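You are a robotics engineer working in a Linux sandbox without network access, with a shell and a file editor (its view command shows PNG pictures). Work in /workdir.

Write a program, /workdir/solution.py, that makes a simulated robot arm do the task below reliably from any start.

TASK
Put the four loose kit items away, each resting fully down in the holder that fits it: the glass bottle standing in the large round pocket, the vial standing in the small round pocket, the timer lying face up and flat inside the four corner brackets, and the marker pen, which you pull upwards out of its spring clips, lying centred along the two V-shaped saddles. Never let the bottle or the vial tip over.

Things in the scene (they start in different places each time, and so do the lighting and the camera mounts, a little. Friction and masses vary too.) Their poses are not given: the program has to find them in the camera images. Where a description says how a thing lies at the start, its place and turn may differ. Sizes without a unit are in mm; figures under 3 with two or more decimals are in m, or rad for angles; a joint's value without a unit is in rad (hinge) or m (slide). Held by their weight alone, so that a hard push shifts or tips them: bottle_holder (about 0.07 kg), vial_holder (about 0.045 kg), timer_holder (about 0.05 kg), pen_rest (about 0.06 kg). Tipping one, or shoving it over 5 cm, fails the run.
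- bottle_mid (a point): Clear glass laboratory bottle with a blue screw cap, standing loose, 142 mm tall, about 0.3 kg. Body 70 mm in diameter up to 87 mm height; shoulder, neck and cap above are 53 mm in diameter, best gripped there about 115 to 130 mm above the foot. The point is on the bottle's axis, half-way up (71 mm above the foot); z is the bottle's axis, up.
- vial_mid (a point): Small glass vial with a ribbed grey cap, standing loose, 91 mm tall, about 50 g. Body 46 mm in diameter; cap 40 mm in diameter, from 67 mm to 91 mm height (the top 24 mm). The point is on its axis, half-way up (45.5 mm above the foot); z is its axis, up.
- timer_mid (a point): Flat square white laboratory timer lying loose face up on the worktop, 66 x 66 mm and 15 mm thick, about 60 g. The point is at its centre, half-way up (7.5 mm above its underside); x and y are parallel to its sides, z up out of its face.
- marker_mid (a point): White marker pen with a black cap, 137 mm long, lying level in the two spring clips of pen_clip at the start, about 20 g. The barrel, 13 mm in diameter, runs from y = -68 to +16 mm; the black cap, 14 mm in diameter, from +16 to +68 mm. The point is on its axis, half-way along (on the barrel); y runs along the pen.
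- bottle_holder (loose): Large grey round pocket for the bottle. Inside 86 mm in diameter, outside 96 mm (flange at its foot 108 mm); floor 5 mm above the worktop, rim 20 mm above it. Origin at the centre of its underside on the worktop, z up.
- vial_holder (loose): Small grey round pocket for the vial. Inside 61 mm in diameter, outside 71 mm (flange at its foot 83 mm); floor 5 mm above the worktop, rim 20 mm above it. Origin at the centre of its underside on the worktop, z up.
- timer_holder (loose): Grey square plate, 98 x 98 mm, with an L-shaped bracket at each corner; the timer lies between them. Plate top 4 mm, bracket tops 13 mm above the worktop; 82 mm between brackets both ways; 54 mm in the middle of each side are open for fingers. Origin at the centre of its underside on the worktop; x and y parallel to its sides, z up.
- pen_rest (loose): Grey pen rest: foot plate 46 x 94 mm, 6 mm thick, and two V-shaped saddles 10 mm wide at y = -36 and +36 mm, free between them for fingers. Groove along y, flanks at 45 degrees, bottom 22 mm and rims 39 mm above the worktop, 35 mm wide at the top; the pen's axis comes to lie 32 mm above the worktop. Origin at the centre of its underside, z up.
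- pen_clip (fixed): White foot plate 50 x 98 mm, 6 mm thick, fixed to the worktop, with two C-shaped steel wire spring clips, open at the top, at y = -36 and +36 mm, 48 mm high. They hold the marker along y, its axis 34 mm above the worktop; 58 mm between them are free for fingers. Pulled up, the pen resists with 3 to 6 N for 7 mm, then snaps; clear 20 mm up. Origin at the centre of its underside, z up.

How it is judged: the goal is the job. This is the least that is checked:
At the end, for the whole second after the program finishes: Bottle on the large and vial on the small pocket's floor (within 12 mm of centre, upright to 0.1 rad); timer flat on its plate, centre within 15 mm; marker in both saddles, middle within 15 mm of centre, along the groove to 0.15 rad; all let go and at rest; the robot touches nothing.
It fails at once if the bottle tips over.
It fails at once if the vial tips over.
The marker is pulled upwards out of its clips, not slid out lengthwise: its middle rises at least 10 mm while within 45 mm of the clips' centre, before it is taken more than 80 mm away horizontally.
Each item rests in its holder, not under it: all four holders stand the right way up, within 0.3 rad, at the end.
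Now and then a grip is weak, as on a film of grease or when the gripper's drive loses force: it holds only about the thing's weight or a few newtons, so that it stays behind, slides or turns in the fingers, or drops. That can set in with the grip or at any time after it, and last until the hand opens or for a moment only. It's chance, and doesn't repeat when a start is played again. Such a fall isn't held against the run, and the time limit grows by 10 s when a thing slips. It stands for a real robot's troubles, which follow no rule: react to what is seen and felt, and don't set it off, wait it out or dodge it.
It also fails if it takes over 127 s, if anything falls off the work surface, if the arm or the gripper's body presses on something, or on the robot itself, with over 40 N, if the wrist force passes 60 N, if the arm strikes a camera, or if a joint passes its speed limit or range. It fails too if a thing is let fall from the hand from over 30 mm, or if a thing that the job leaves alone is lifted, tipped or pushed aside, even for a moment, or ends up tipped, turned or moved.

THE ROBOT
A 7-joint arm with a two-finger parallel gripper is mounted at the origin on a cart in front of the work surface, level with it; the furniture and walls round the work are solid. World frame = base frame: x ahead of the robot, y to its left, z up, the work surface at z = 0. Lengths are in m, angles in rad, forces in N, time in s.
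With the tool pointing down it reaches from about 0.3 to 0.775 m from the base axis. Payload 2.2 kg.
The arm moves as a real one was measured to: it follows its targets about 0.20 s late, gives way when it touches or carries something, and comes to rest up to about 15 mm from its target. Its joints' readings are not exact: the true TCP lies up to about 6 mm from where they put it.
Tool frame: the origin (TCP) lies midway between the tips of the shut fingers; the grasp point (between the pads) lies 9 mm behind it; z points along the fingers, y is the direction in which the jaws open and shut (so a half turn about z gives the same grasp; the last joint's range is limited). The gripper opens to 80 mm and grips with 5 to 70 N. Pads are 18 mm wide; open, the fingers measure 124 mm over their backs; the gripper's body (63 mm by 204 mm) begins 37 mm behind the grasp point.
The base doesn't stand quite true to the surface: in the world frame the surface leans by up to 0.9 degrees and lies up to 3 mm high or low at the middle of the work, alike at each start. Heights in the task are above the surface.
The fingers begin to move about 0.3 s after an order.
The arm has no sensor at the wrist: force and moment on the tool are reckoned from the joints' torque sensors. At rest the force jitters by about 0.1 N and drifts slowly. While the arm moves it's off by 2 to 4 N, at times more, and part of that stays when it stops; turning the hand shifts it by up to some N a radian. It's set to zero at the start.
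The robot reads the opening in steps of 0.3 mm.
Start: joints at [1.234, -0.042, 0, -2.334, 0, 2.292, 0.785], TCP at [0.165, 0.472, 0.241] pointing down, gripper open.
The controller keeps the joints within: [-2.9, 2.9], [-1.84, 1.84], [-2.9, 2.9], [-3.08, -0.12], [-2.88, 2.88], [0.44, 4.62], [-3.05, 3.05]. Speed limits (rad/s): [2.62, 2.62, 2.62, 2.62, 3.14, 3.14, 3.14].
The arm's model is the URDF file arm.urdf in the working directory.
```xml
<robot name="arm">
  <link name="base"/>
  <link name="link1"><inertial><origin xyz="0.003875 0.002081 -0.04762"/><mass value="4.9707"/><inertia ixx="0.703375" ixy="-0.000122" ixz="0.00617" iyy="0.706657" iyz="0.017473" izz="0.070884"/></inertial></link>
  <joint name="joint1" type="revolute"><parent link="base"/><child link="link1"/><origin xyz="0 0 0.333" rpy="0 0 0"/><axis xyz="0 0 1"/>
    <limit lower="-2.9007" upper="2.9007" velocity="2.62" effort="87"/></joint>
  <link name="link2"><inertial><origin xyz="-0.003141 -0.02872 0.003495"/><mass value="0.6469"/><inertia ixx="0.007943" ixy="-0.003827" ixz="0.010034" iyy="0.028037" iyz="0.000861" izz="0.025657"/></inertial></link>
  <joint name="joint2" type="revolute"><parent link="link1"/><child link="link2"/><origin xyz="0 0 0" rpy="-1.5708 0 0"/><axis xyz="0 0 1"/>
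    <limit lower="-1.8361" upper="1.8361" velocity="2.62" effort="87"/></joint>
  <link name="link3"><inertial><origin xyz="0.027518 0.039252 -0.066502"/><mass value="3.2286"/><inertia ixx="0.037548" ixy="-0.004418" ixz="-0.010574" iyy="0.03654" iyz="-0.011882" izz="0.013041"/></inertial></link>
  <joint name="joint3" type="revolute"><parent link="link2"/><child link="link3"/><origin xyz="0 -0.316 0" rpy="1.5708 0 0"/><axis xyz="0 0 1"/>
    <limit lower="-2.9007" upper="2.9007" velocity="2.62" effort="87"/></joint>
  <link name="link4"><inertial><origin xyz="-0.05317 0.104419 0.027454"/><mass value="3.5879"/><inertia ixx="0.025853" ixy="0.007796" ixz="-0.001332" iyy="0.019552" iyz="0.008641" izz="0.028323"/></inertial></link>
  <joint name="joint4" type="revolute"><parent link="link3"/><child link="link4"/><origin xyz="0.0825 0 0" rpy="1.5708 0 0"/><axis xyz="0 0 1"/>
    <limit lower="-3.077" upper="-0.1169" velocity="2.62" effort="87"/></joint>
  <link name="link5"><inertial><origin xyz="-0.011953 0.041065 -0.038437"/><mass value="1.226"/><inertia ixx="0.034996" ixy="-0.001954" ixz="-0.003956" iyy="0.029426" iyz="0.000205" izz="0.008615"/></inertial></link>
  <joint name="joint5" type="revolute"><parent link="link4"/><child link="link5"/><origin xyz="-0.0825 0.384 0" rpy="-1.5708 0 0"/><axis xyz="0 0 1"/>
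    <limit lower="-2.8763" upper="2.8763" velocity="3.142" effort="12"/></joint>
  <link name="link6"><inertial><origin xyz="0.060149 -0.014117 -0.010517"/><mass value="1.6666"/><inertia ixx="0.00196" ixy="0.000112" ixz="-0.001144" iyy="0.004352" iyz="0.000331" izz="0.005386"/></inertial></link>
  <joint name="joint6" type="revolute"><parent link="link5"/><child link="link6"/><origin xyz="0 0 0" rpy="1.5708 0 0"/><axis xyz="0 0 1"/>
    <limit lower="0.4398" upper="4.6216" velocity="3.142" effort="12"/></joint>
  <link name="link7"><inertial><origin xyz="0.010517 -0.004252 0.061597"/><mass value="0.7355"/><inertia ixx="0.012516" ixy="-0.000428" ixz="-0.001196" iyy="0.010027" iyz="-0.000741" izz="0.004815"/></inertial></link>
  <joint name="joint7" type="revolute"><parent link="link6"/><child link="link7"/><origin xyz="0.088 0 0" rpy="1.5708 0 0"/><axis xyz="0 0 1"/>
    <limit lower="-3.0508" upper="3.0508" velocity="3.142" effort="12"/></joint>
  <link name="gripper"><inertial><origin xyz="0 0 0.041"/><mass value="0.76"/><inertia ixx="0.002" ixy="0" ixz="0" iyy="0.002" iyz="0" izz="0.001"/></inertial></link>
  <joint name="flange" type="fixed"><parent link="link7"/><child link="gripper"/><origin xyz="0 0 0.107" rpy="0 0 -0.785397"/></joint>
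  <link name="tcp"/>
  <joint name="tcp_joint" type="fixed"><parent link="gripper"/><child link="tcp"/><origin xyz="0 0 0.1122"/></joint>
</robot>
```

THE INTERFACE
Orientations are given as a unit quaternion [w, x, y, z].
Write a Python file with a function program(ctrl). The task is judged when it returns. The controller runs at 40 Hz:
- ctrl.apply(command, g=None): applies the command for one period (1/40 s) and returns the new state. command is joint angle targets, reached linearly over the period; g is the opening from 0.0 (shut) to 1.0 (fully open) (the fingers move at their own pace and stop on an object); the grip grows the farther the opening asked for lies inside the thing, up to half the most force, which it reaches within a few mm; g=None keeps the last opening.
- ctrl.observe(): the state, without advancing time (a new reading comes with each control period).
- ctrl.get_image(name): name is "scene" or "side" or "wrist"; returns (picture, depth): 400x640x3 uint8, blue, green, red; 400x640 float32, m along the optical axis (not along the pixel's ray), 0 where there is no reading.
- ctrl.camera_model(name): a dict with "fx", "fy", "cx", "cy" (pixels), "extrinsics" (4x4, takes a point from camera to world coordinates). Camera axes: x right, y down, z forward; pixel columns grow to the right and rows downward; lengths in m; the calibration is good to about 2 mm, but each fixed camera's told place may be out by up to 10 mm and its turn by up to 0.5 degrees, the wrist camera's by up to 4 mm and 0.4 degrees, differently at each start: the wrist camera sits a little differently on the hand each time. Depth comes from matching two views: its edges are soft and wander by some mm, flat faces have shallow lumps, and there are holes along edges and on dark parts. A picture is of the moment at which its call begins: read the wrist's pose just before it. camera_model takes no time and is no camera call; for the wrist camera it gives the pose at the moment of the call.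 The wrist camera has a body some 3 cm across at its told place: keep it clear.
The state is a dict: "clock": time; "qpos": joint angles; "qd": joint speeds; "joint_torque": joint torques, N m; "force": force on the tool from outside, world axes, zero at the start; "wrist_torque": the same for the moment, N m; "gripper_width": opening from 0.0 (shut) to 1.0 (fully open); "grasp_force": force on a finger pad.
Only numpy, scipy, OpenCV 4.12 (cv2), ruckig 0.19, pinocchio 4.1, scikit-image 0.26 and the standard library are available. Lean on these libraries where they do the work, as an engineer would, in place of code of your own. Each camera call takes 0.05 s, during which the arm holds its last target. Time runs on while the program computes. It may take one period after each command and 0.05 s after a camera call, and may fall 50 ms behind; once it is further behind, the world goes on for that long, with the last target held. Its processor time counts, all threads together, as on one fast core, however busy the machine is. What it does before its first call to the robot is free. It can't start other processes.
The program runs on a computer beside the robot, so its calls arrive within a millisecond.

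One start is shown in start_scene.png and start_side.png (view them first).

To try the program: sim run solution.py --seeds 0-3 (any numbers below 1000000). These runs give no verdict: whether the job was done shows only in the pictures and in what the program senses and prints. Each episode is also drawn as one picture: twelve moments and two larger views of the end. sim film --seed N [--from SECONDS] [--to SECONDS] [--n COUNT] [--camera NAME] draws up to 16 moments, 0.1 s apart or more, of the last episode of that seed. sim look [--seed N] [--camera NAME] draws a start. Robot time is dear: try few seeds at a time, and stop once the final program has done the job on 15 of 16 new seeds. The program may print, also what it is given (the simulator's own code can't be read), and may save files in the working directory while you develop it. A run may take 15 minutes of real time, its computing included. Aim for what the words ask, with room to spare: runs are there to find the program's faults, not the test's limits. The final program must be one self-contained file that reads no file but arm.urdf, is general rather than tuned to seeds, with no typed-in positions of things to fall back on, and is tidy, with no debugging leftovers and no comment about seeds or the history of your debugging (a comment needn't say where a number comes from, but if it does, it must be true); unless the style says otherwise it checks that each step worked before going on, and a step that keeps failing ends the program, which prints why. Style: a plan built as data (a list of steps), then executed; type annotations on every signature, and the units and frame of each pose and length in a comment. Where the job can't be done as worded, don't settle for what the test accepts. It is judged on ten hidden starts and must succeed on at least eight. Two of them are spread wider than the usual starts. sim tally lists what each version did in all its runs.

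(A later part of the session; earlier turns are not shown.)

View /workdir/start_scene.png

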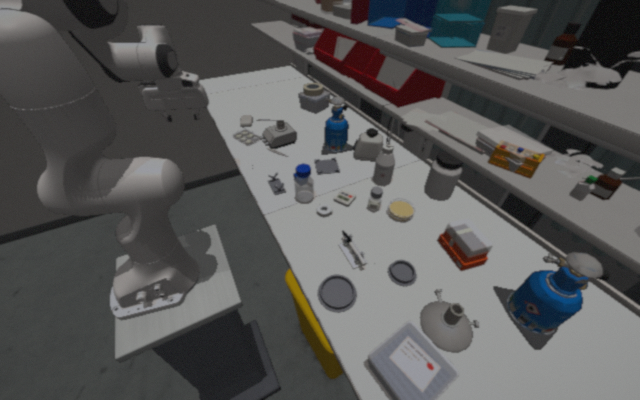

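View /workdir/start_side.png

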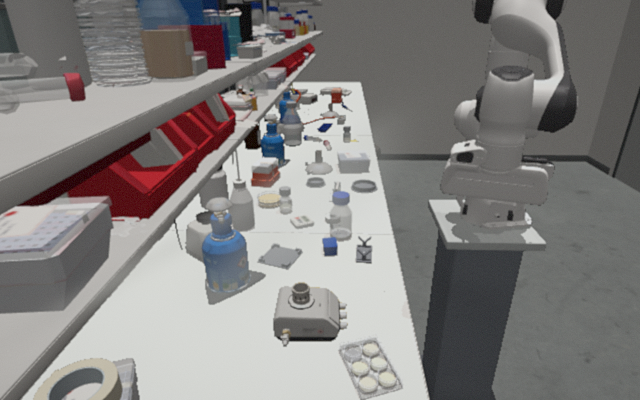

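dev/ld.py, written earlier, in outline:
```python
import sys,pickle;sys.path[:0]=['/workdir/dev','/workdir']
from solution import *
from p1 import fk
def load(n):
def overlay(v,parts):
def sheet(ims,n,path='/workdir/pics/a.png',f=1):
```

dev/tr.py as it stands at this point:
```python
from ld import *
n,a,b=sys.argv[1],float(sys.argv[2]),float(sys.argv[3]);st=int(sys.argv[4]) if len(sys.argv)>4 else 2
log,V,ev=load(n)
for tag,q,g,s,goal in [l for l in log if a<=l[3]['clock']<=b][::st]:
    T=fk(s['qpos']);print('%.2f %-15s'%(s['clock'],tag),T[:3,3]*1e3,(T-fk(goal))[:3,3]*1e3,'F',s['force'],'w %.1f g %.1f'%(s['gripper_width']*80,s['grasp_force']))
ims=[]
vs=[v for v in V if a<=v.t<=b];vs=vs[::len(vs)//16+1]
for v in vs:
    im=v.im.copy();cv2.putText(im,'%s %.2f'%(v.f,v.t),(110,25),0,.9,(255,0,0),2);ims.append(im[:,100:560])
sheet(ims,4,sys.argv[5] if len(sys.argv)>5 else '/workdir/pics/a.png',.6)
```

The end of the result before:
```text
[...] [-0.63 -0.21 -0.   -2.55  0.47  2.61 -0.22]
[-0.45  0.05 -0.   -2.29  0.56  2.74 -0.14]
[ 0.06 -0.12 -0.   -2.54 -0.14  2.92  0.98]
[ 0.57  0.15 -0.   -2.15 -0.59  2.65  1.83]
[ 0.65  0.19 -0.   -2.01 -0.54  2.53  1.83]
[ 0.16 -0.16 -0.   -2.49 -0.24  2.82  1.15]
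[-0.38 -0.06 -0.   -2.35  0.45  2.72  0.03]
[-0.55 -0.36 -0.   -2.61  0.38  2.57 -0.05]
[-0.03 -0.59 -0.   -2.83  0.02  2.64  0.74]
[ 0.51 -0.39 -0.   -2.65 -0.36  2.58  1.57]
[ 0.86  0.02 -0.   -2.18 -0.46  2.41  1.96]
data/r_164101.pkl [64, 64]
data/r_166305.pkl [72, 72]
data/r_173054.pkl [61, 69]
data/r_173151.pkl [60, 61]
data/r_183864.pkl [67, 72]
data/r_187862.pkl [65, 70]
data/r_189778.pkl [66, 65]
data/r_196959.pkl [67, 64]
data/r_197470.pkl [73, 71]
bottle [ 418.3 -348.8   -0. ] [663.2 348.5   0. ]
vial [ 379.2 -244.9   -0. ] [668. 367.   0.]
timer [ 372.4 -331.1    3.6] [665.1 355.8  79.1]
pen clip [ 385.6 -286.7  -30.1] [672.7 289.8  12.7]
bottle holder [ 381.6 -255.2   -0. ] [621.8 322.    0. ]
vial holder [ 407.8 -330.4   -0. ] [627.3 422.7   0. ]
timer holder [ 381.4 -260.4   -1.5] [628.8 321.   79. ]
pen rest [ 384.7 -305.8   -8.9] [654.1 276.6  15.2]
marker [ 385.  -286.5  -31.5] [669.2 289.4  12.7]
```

```bash
cd /workdir; cat > dev/fault.py <<'E'
import sys;sys.path[:0]=['/workdir/dev','/workdir']
import numpy as np, rec
class Faulty:
    """one emulated weak grip per item"""
    def __init__(s,c):
        s.c=c;s.rng=np.random.default_rng();s.done=set();s.on=None;s.t0={};s.plan={};s.rec=None;s.hide=False
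    def st(s,r):
        if s.on and s.hide and abs(r['gripper_width']-s.on[1])<.05:r=dict(r,grasp_force=35.)
        return r
    def apply(s,q,g=None):
        tag=sys._getframe(1).f_locals['s'].tag;r=s.c.observe();t=r['clock']
        if tag.split()[:1] in(['carry'],['seat']) and tag.split()[1] not in s.done:
            n=tag.split()[1]
            if n not in s.plan:s.plan[n]=t+s.rng.uniform(0,3.0)
            if t>s.plan[n]:
                s.done.add(n);kind=s.rng.choice(['weak','drop','moment']);s.hide=s.rng.random()<.4
                w=r['gripper_width'];s.on=(w+{'weak':.009,'drop':.03,'moment':.012}[kind],w,t+(.12 if kind=='moment' else 99));print('   FAULT %.2f'%t,tag,kind,'hidden' if s.hide else '')
        if s.on:
            if g>.2 or t>s.on[2]+.6:s.on=None
            elif t<s.on[2]:g=s.on[0]
        return s.st(s.c.apply(q,g))
    def observe(s):return s.st(s.c.observe())
    def camera_model(s,n):return s.c.camera_model(n)
    def get_image(s,n):return s.c.get_image(n)
def program(ctrl):rec.program(Faulty(ctrl))
E
sim run dev/fault.py --seeds 10-12
```

```text
seed 10: ran (35.53 s, 2.55 s of it while the program computed)
  peaks (forces smoothed over 0.04 s; joint_speed as a share of its limit): {'wrist_N': 8.24, 'joint_speed': 0.55}
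  printed:
       FAULT 19.05 carry timer moment 
     19.5 s: carry failed: the timer slips on the way
     32.7 s: locate failed: there is no room for the hand at the timer or at its holder
     33.0 s: locate failed: there is no room for the hand at the timer or at its holder
     33.3 s: locate failed: there is no room for the hand at the timer or at its holder
     33.6 s: locate failed: there is no room for the hand at the timer or at its holder
    Stopped: locate failed 4 times: there is no room for the hand at the timer or at its holder
    rec 165851 [-0.6 -2.3  2. ] locate 10.1 grip 14.2 lift 16.3 carry 17.0 recover 19.5 locate 32.7 recover 32.7 locate 33.0 recover 33.0 locate 33.3 recover 33.3 locate 33.6 recover 33.6
seed 11: ran (76.38 s, 3.86 s of it while the program computed)
  peaks (forces smoothed over 0.04 s; joint_speed as a share of its limit): {'wrist_N': 9.45, 'joint_speed': 0.61}
  printed:
       FAULT 20.07 carry vial moment 
     20.6 s: carry failed: the vial slips on the way
     30.8 s: carry failed: the vial slips on the way
     42.7 s: the vial is in its holder, 2.4 mm off centre, -0.2 mm high, 0.022 rad askew
       FAULT 48.52 carry timer weak 
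     48.9 s: carry failed: the timer slips on the way
     63.7 s: the timer is in its holder, 1.0 mm off centre, -0.2 mm high, 0.002 rad askew
       FAULT 70.67 carry marker moment hidden
     71.3 s: carry failed: the marker slips on the way
     73.0 s: locate failed: there is no room for the hand at the marker or at its holder
     73.3 s: locate failed: there is no room for the hand at the marker or at its holder
     73.6 s: locate failed: there is no room for the hand at the marker or at its holder
     73.9 s: locate failed: there is no room for the hand at the marker or at its holder
    Stopped: locate failed 4 times: there is no room for the hand at the marker or at its holder
    rec 165446 [-1.2  0.8  0.7] locate 10.0 grip 14.3 lift 16.9 carry 17.6 recover 20.6 locate 23.9 grip 24.9 lift 27.3 carry 28.0 recover 30.8 locate 33.5 grip 34.2 lift 37.4 carry 38.1 seat 38.8 release 41.1 inspect 42.5 locate 42.7 grip 44.1 lift 46.3 carry 47.0 recover 48.9 locate 53.9 grip 55.7 lift 58.2 carry 58.9 seat 60.4 release 62.3 inspect 63.6 locate 63.7 grip 66.3 lift 68.9 carry 70.0 recover 71.3 locate 73.0 recover 73.0 locate 73.3 recover 73.3 locate 73.6 recover 73.6 locate 73.9 recover 73.9
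seed 12: ran (39.41 s, 3.26 s of it while the program computed)
  peaks (forces smoothed over 0.04 s; joint_speed as a share of its limit): {'wrist_N': 2.08, 'joint_speed': 0.45}
  printed:
       FAULT 19.35 carry vial drop 
     19.8 s: carry failed: the vial slips on the way
     36.3 s: locate failed: there is no room for the hand at the vial or at its holder
     36.7 s: locate failed: there is no room for the hand at the vial or at its holder
     37.0 s: locate failed: there is no room for the hand at the vial or at its holder
     37.4 s: locate failed: there is no room for the hand at the vial or at its holder
    Stopped: locate failed 4 times: there is no room for the hand at the vial or at its holder
    rec 194485 [ 3.   0.1 -1.8] locate 10.1 grip 14.1 lift 16.4 carry 17.1 recover 19.8 locate 36.3 recover 36.3 locate 36.7 recover 36.7 locate 37.0 recover 37.0 locate 37.4 recover 37.4
seed 10 drawn, picture: /workdir/pics/film_17_10.png
seed 11 drawn, picture: /workdir/pics/film_17_11.png
seed 12 drawn, picture: /workdir/pics/film_17_12.png
3 run
```

```bash
cd /workdir; cat > dev/rv.py <<'E'
from ld import *
ims=[]
for n in sys.argv[1:]:
    log,V,ev=load(n);last=-9
    for tag,t0,t1,poses,ih,tool in ev:
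        if not tag.startswith('recover') or t0-last<1:
            if tag.startswith('recover'):last=t1
            continue
        last=t1;s=SH[tag.split()[1]];vs=[v for v in V if t0<=v.t<=t1];p=poses[s.name]
        print(n,tag,round(t0,1),[(v.f,round(v.t,1)) for v in vs],p[:3,3]*1e3,p[:3,2]*100)
        pre=[v for v in V if v.t<t0][-1];se=[v for v in vs if v.f=='search']
        for v in (pre,vs[0],se[0],se[-1]):
            im=overlay(v,[(s,p,(0,0,255))] if v is se[-1] else []);cv2.putText(im,'%s %s %.2f'%(n,v.f,v.t),(10,25),0,.9,(255,0,0),2);ims.append(im)
sheet(ims,4,f=.62)
E
python3 dev/rv.py 165851 165446 194485
```

View /workdir/pics/a.png

```text
165851 recover timer 19.5 [('set_down', 19.5), ('search', 25.0), ('search', 28.1), ('search', 29.9), ('search', 31.2), ('search', 32.7)] [ 429. -499.   62.] [ -1.6   0.1 100. ]
165446 recover vial 20.6 [('set_down', 20.6), ('search', 23.8)] [559.8   4.   47.9] [  0.6  -0.7 100. ]
165446 recover vial 30.8 [('set_down', 30.8), ('search', 33.5)] [615.5 245.5  52.6] [  0.1  -0.6 100. ]
165446 recover timer 48.9 [('set_down', 48.9), ('search', 53.9)] [ 593.5 -109.3   14.7] [ -1.4   0.8 100. ]
165446 recover marker 71.3 [('search', 72.9)] [ 538.  -225.2   16.1] [-2.5 -8.3 99.6]
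194485 recover vial 19.8 [('set_down', 19.8), ('search', 24.1), ('search', 30.6), ('search', 32.0), ('search', 33.3), ('search', 35.0), ('search', 36.2)] [714.7 -98.6 -16.3] [28.6 -3.2 95.8]
```

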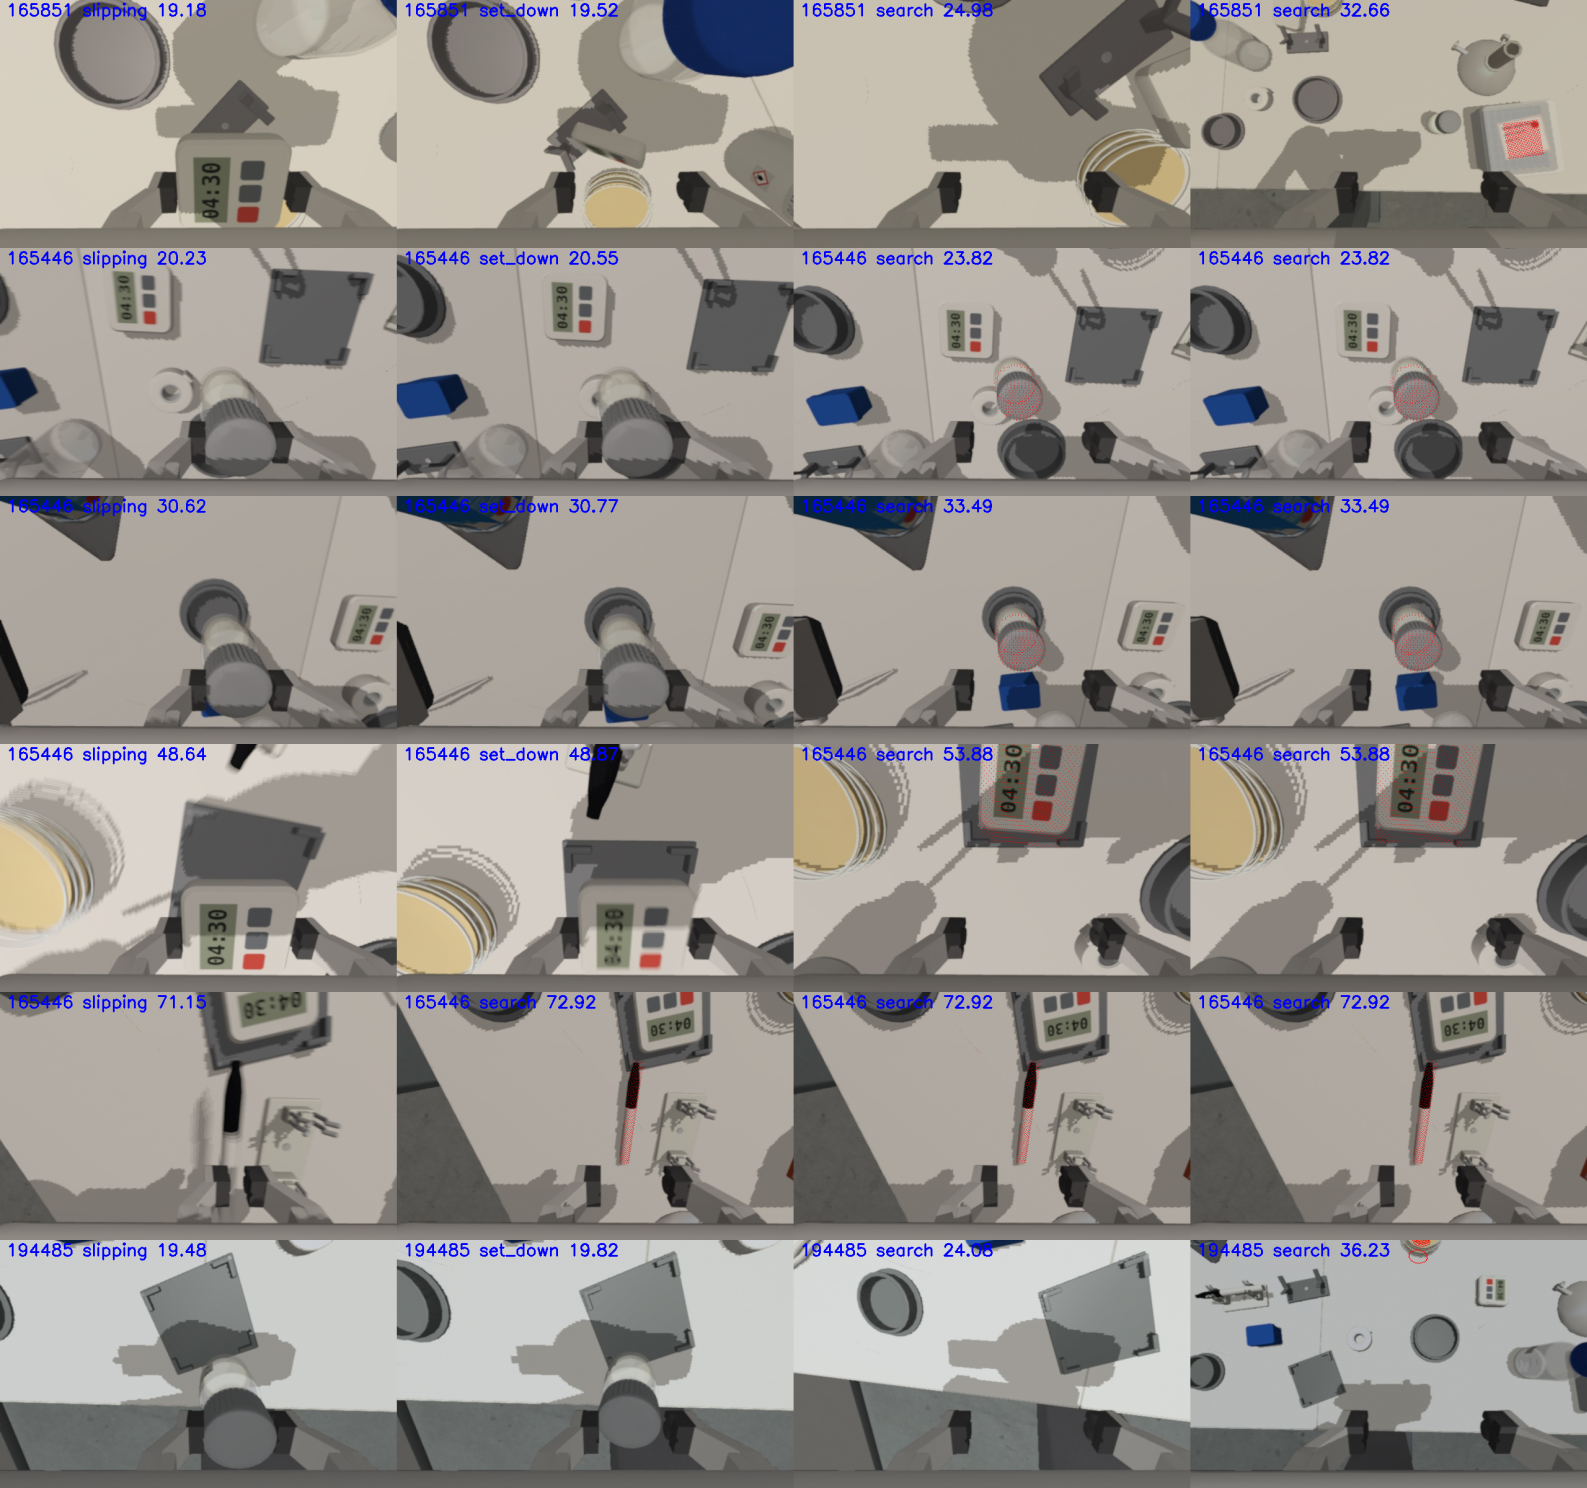

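```bash
cd /workdir; python3 dev/tr.py 165446 30.2 31.2 2; python3 dev/tr.py 194485 19.2 24.2 5; cat > dev/t5.py <<'E'
from ld import *
# how much the held item's depth picture changes during sound carries
for n in sys.argv[1:]:
    log,V,ev=load(n)
    for i,(tag,t0,t1,poses,ih,tool) in enumerate(ev):
        if not tag.startswith('grip') or ih is None:continue
        s=SH[tag.split()[1]];v=[v for v in V if t0<=v.t<=t1][-1]
        class A:width=v.st['gripper_width']*.08
        class B:arm=A
        P=Robot.beside_fingers(B,v);P=P[(s.distance(to_local(ih,P))<2*MM)&(to_local(ih,P)[:,2]>0)];r,c,d=v.pixels(to_parent(v.tool,P))
        o=[]
        for w in V:
            if w.t>v.t:
                if w.f not in('slipping','aim'):break
                e=w.depth[r,c];o.append((np.abs(e-d)[e>0]>3*MM).mean())
        print(n,tag,len(d),(np.array(o)*100).astype(int)[-25:],'max',int(max(o+[0])*100))
E
python3 dev/t5.py 165446 165851 194485 166305 164101
```

```text
30.27 carry vial      [580.5 202.4 109. ] [-6.2 -7.5  0.8] F [-1.4  0.6 -0.4] w 38.2 g 34.9
30.32 carry vial      [583.8 207.8 109. ] [-6.4 -7.3  0.8] F [-1.5  1.2  0.7] w 38.2 g 34.9
30.37 carry vial      [586.9 212.9 109. ] [-6.8 -7.3  0.7] F [-2.3  0.1  0.4] w 38.2 g 34.9
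30.42 carry vial      [590.4 218.  109. ] [-7.  -7.2  0.7] F [-1.7  1.1 -0.4] w 38.2 g 34.9
30.52 carry vial      [598.  228.4 109.1] [-7.  -6.5  0.7] F [-1.5  1.5  0. ] w 38.2 g 34.9
30.57 carry vial      [601.6 233.2 109. ] [-7.2 -6.4  0.6] F [-1.4  0.6  0.5] w 38.2 g 26.2
30.62 carry vial      [605.3 237.7 109. ] [-6.7 -5.7  0.6] F [-1.1  1.   0.1] w 37.7 g 35.0
30.72 carry vial      [612.  244.9 109.1] [-1.9 -0.6  0.7] F [-1.4  2.2 -1.1] w 37.7 g 35.0
30.77 carry vial      [614.  246.6 109.3] [-0.2  0.8  0.9] F [-1.2  2.7  0.4] w 37.7 g 35.0
30.92 recover vial    [614.4 246.3 109.2] [0.3 0.5 0.9] F [-2.2  1.4  0.6] w 37.7 g 35.0
30.97 recover vial    [614.2 246.2 109. ] [0.1 0.4 1.9] F [-1.6  0.8  0.9] w 37.7 g 35.0
31.02 recover vial    [613.9 246.  108.1] [-0.2  0.3  3.5] F [-1.5  1.4  1.7] w 37.7 g 35.0
31.07 recover vial    [613.5 245.9 105.6] [-0.6  0.1  4. ] F [-1.8  0.5  1.5] w 37.7 g 35.0
31.12 recover vial    [613.3 245.8 102.2] [-0.8  0.1  3.5] F [-1.6  1.4  0.3] w 37.7 g 35.0
31.17 recover vial    [613.2 245.8  98.8] [-0.9  0.1  3.1] F [-2.7  1.9  0.4] w 37.7 g 35.0
19.20 carry vial      [377.2  66.1  97.6] [  0.8 -10.3  -0.5] F [-0.6  1.4 -0.1] w 38.2 g 34.9
19.38 carry vial      [374.1  88.6  98.4] [-0.1 -9.9  0.2] F [-0.2  1.7 -0.1] w 38.2 g 34.9
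19.55 carry vial      [372.  110.3  98.6] [ -0.4 -10.2   0.4] F [-1.8  1.  -0.7] w 38.2 g 34.9
19.68 carry vial      [370.9 125.7  98.4] [ -0.7 -10.7   0.1] F [ 0.   1.6 -0.4] w 39.1 g 1.6
19.80 carry vial      [371.1 141.8  99. ] [-0.2 -3.7  0.7] F [-0.4  3.6 -0.1] w 40.4 g 0.1
20.13 recover vial    [370.3 146.2  98.6] [-0.9  0.6 -0.9] F [-1.2  1.9 -0. ] w 40.7 g 0.0
20.26 recover vial    [371.3 146.6 102.6] [ 0.1  1.1 -6. ] F [ 0.5  2.2 -0.6] w 40.7 g 0.0
20.38 recover vial    [371.4 147.  112.9] [ 0.2  1.5 -3.4] F [-0.6  2.   0.8] w 40.7 g 0.0
20.51 recover vial    [370.6 146.9 116.7] [-0.6  1.4 -0.2] F [-0.5  2.1 -0.2] w 40.7 g 0.0
20.63 recover vial    [370.8 147.  117. ] [-0.3 -2.1  0.2] F [-0.8  2.8 -0.8] w 40.7 g 0.0
20.76 recover vial    [370.6 152.1 117.1] [ 1.2 -8.3  1.3] F [ 0.2  0.9 -0.1] w 40.7 g 0.0
20.88 recover vial    [368.8 163.8 115.5] [ 1.  -8.7  1.9] F [-1.3  0.7 -0. ] w 40.7 g 0.0
21.01 recover vial    [367.1 176.5 113.4] [-2.3 -7.4  0.6] F [-1.6  1.6 -0.2] w 40.7 g 0.0
21.13 recover vial    [369.4 186.3 113.3] [-1.9 -1.9  0.5] F [ 0.4  1.6 -0.2] w 40.7 g 0.0
21.26 recover vial    [370.  187.7 113.3] [-1.3 -0.6  1.1] F [-0.5  0.9  0. ] w 40.7 g 0.0
21.38 recover vial    [369.9 187.4 110.4] [-1.5 -0.9  4.2] F [-0.6  1.5  0.8] w 40.7 g 0.0
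21.51 recover vial    [370.5 187.1 103. ] [-0.9 -1.2  4.3] F [-0.2  1.4  0.6] w 40.7 g 0.0
21.63 recover vial    [370.7 187.2  95.6] [-0.6 -1.1  3.9] F [-1.4  1.3  1.1] w 40.7 g 0.0
21.76 recover vial    [370.9 187.5  90.6] [-0.5 -0.8  0.5] F [-0.9  1.3  0.4] w 40.7 g 0.0
21.88 recover vial    [370.7 187.7  90.1] [-0.6 -0.6  1.5] F [-0.5  1.9  1.3] w 40.7 g 0.0
22.01 recover vial    [370.4 187.6  87.1] [-0.9 -0.7  1. ] F [-0.7  2.3  0.9] w 40.7 g 0.0
22.13 recover vial    [370.5 187.4  84.3] [-0.8 -0.9  0.7] F [0.1 2.1 1. ] w 40.7 g 0.0
22.26 recover vial    [370.7 187.4  81.9] [-0.7 -0.8  0.8] F [-0.9  2.3  0.5] w 40.7 g 0.0
22.38 recover vial    [370.7 187.6  79.6] [-0.7 -0.7  1. ] F [-0.9  2.6  0.3] w 40.7 g 0.0
22.51 recover vial    [370.6 187.6  77.2] [-0.7 -0.7  1.1] F [-0.3  1.1  0.1] w 40.7 g 0.0
22.63 recover vial    [370.6 187.6  74.7] [-0.7 -0.7  1.1] F [-0.7  1.2 -0.1] w 40.7 g 0.0
22.76 recover vial    [370.7 187.5  72.8] [ 0.  -0.  -0.1] F [-0.8  1.1  0. ] w 40.7 g 0.0
22.88 recover vial    [370.8 187.5  72.8] [ 0.1 -0.  -0.1] F [-0.9  1.2  0.7] w 40.7 g 0.0
23.01 recover vial    [370.8 187.5  72.8] [ 0.1 -0.  -0.1] F [-1.2  1.1  0.6] w 40.7 g 0.0
23.13 recover vial    [370.8 187.5  72.8] [ 0.1 -0.  -0.1] F [-1.1  1.   0.5] w 46.9 g 0.0
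23.26 recover vial    [370.8 187.5  72.8] [ 0.1 -0.  -0.1] F [-1.   0.8  0.2] w 58.7 g 0.0
23.38 recover vial    [370.8 187.5  72.8] [ 0.1 -0.  -0.1] F [-1.1  1.   0.5] w 68.7 g 0.0
23.51 recover vial    [370.9 187.6  73. ] [ 0.2  0.  -2.4] F [-1.3  0.6 -0.1] w 70.0 g 0.0
23.63 recover vial    [372.6 188.8  79.7] [ 1.9  1.3 -7.6] F [-0.5  2.3 -1.8] w 70.0 g 0.0
23.76 recover vial    [373.2 190.3  93.4] [ 2.5  2.7 -8.2] F [ 0.6  2.1 -1.1] w 70.0 g 0.0
23.88 recover vial    [372.9 190.3 106.7] [ 2.2  2.7 -4.8] F [-0.3  2.3  0.7] w 70.0 g 0.0
24.01 recover vial    [372.  189.5 111.7] [ 1.3  2.  -1. ] F [ 0.2  1.6 -0.2] w 70.0 g 0.0
165446 grip vial 12321 [0 0 0 0 0 0 0 0 0 0 0 0 0 0 0 0] max 0
165446 grip vial 12222 [ 0  0  0  0  0  0  0  0  0  0  0  0  0  0  0 79] max 79
165446 grip vial 12250 [0 0 0 0 0 0 0 0 0] max 0
165446 grip timer 24763 [0 0 0 0 0 0 0 0 0 0 0] max 0
165446 grip timer 24336 [0 0 0 0 0 0 0 0 0 0 0 0 0] max 0
165446 grip marker 6121 [ 0  0  0  1  1  1  1  1  1  1 99] max 99
165851 grip timer 24292 [0 0 0 0 0 0 0 0 0 0 0 0 0 0] max 0
194485 grip vial 13036 [0 0 0 0 0 0 0 0 0 0 0 0 0 0 0] max 0
166305 grip marker 7077 [0 1 1 1 1 1 1 1 1 1 1 1 1 1 1 1 1 1 1 1 1 1 1] max 1
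166305 grip bottle 24432 [0 0 0 0 0 0 0 0 0 0] max 0
166305 grip vial 12740 [0 0 0 0 0 0 0 0 0 0 0 0 0 0 0 0 0 0 0 0 0 0 0 0 0] max 0
166305 grip timer 26507 [0 0 0 0 0 0 0 0 0 0 0 0 0] max 0
164101 grip bottle 24289 [0 0 0 0 0 0 0 0 0 0 0 0 0 0 0 0 0 0 0] max 0
164101 grip timer 26493 [0 0 0 0 0 0 0 0 0 0 0 0 0 0 0 0 0 0 0] max 0
164101 grip vial 12851 [0 0 0 0 0 0 0 0 0] max 0
164101 grip marker 7558 [0 0 0 0 0 0 0 0 0 0 0 0] max 0
```

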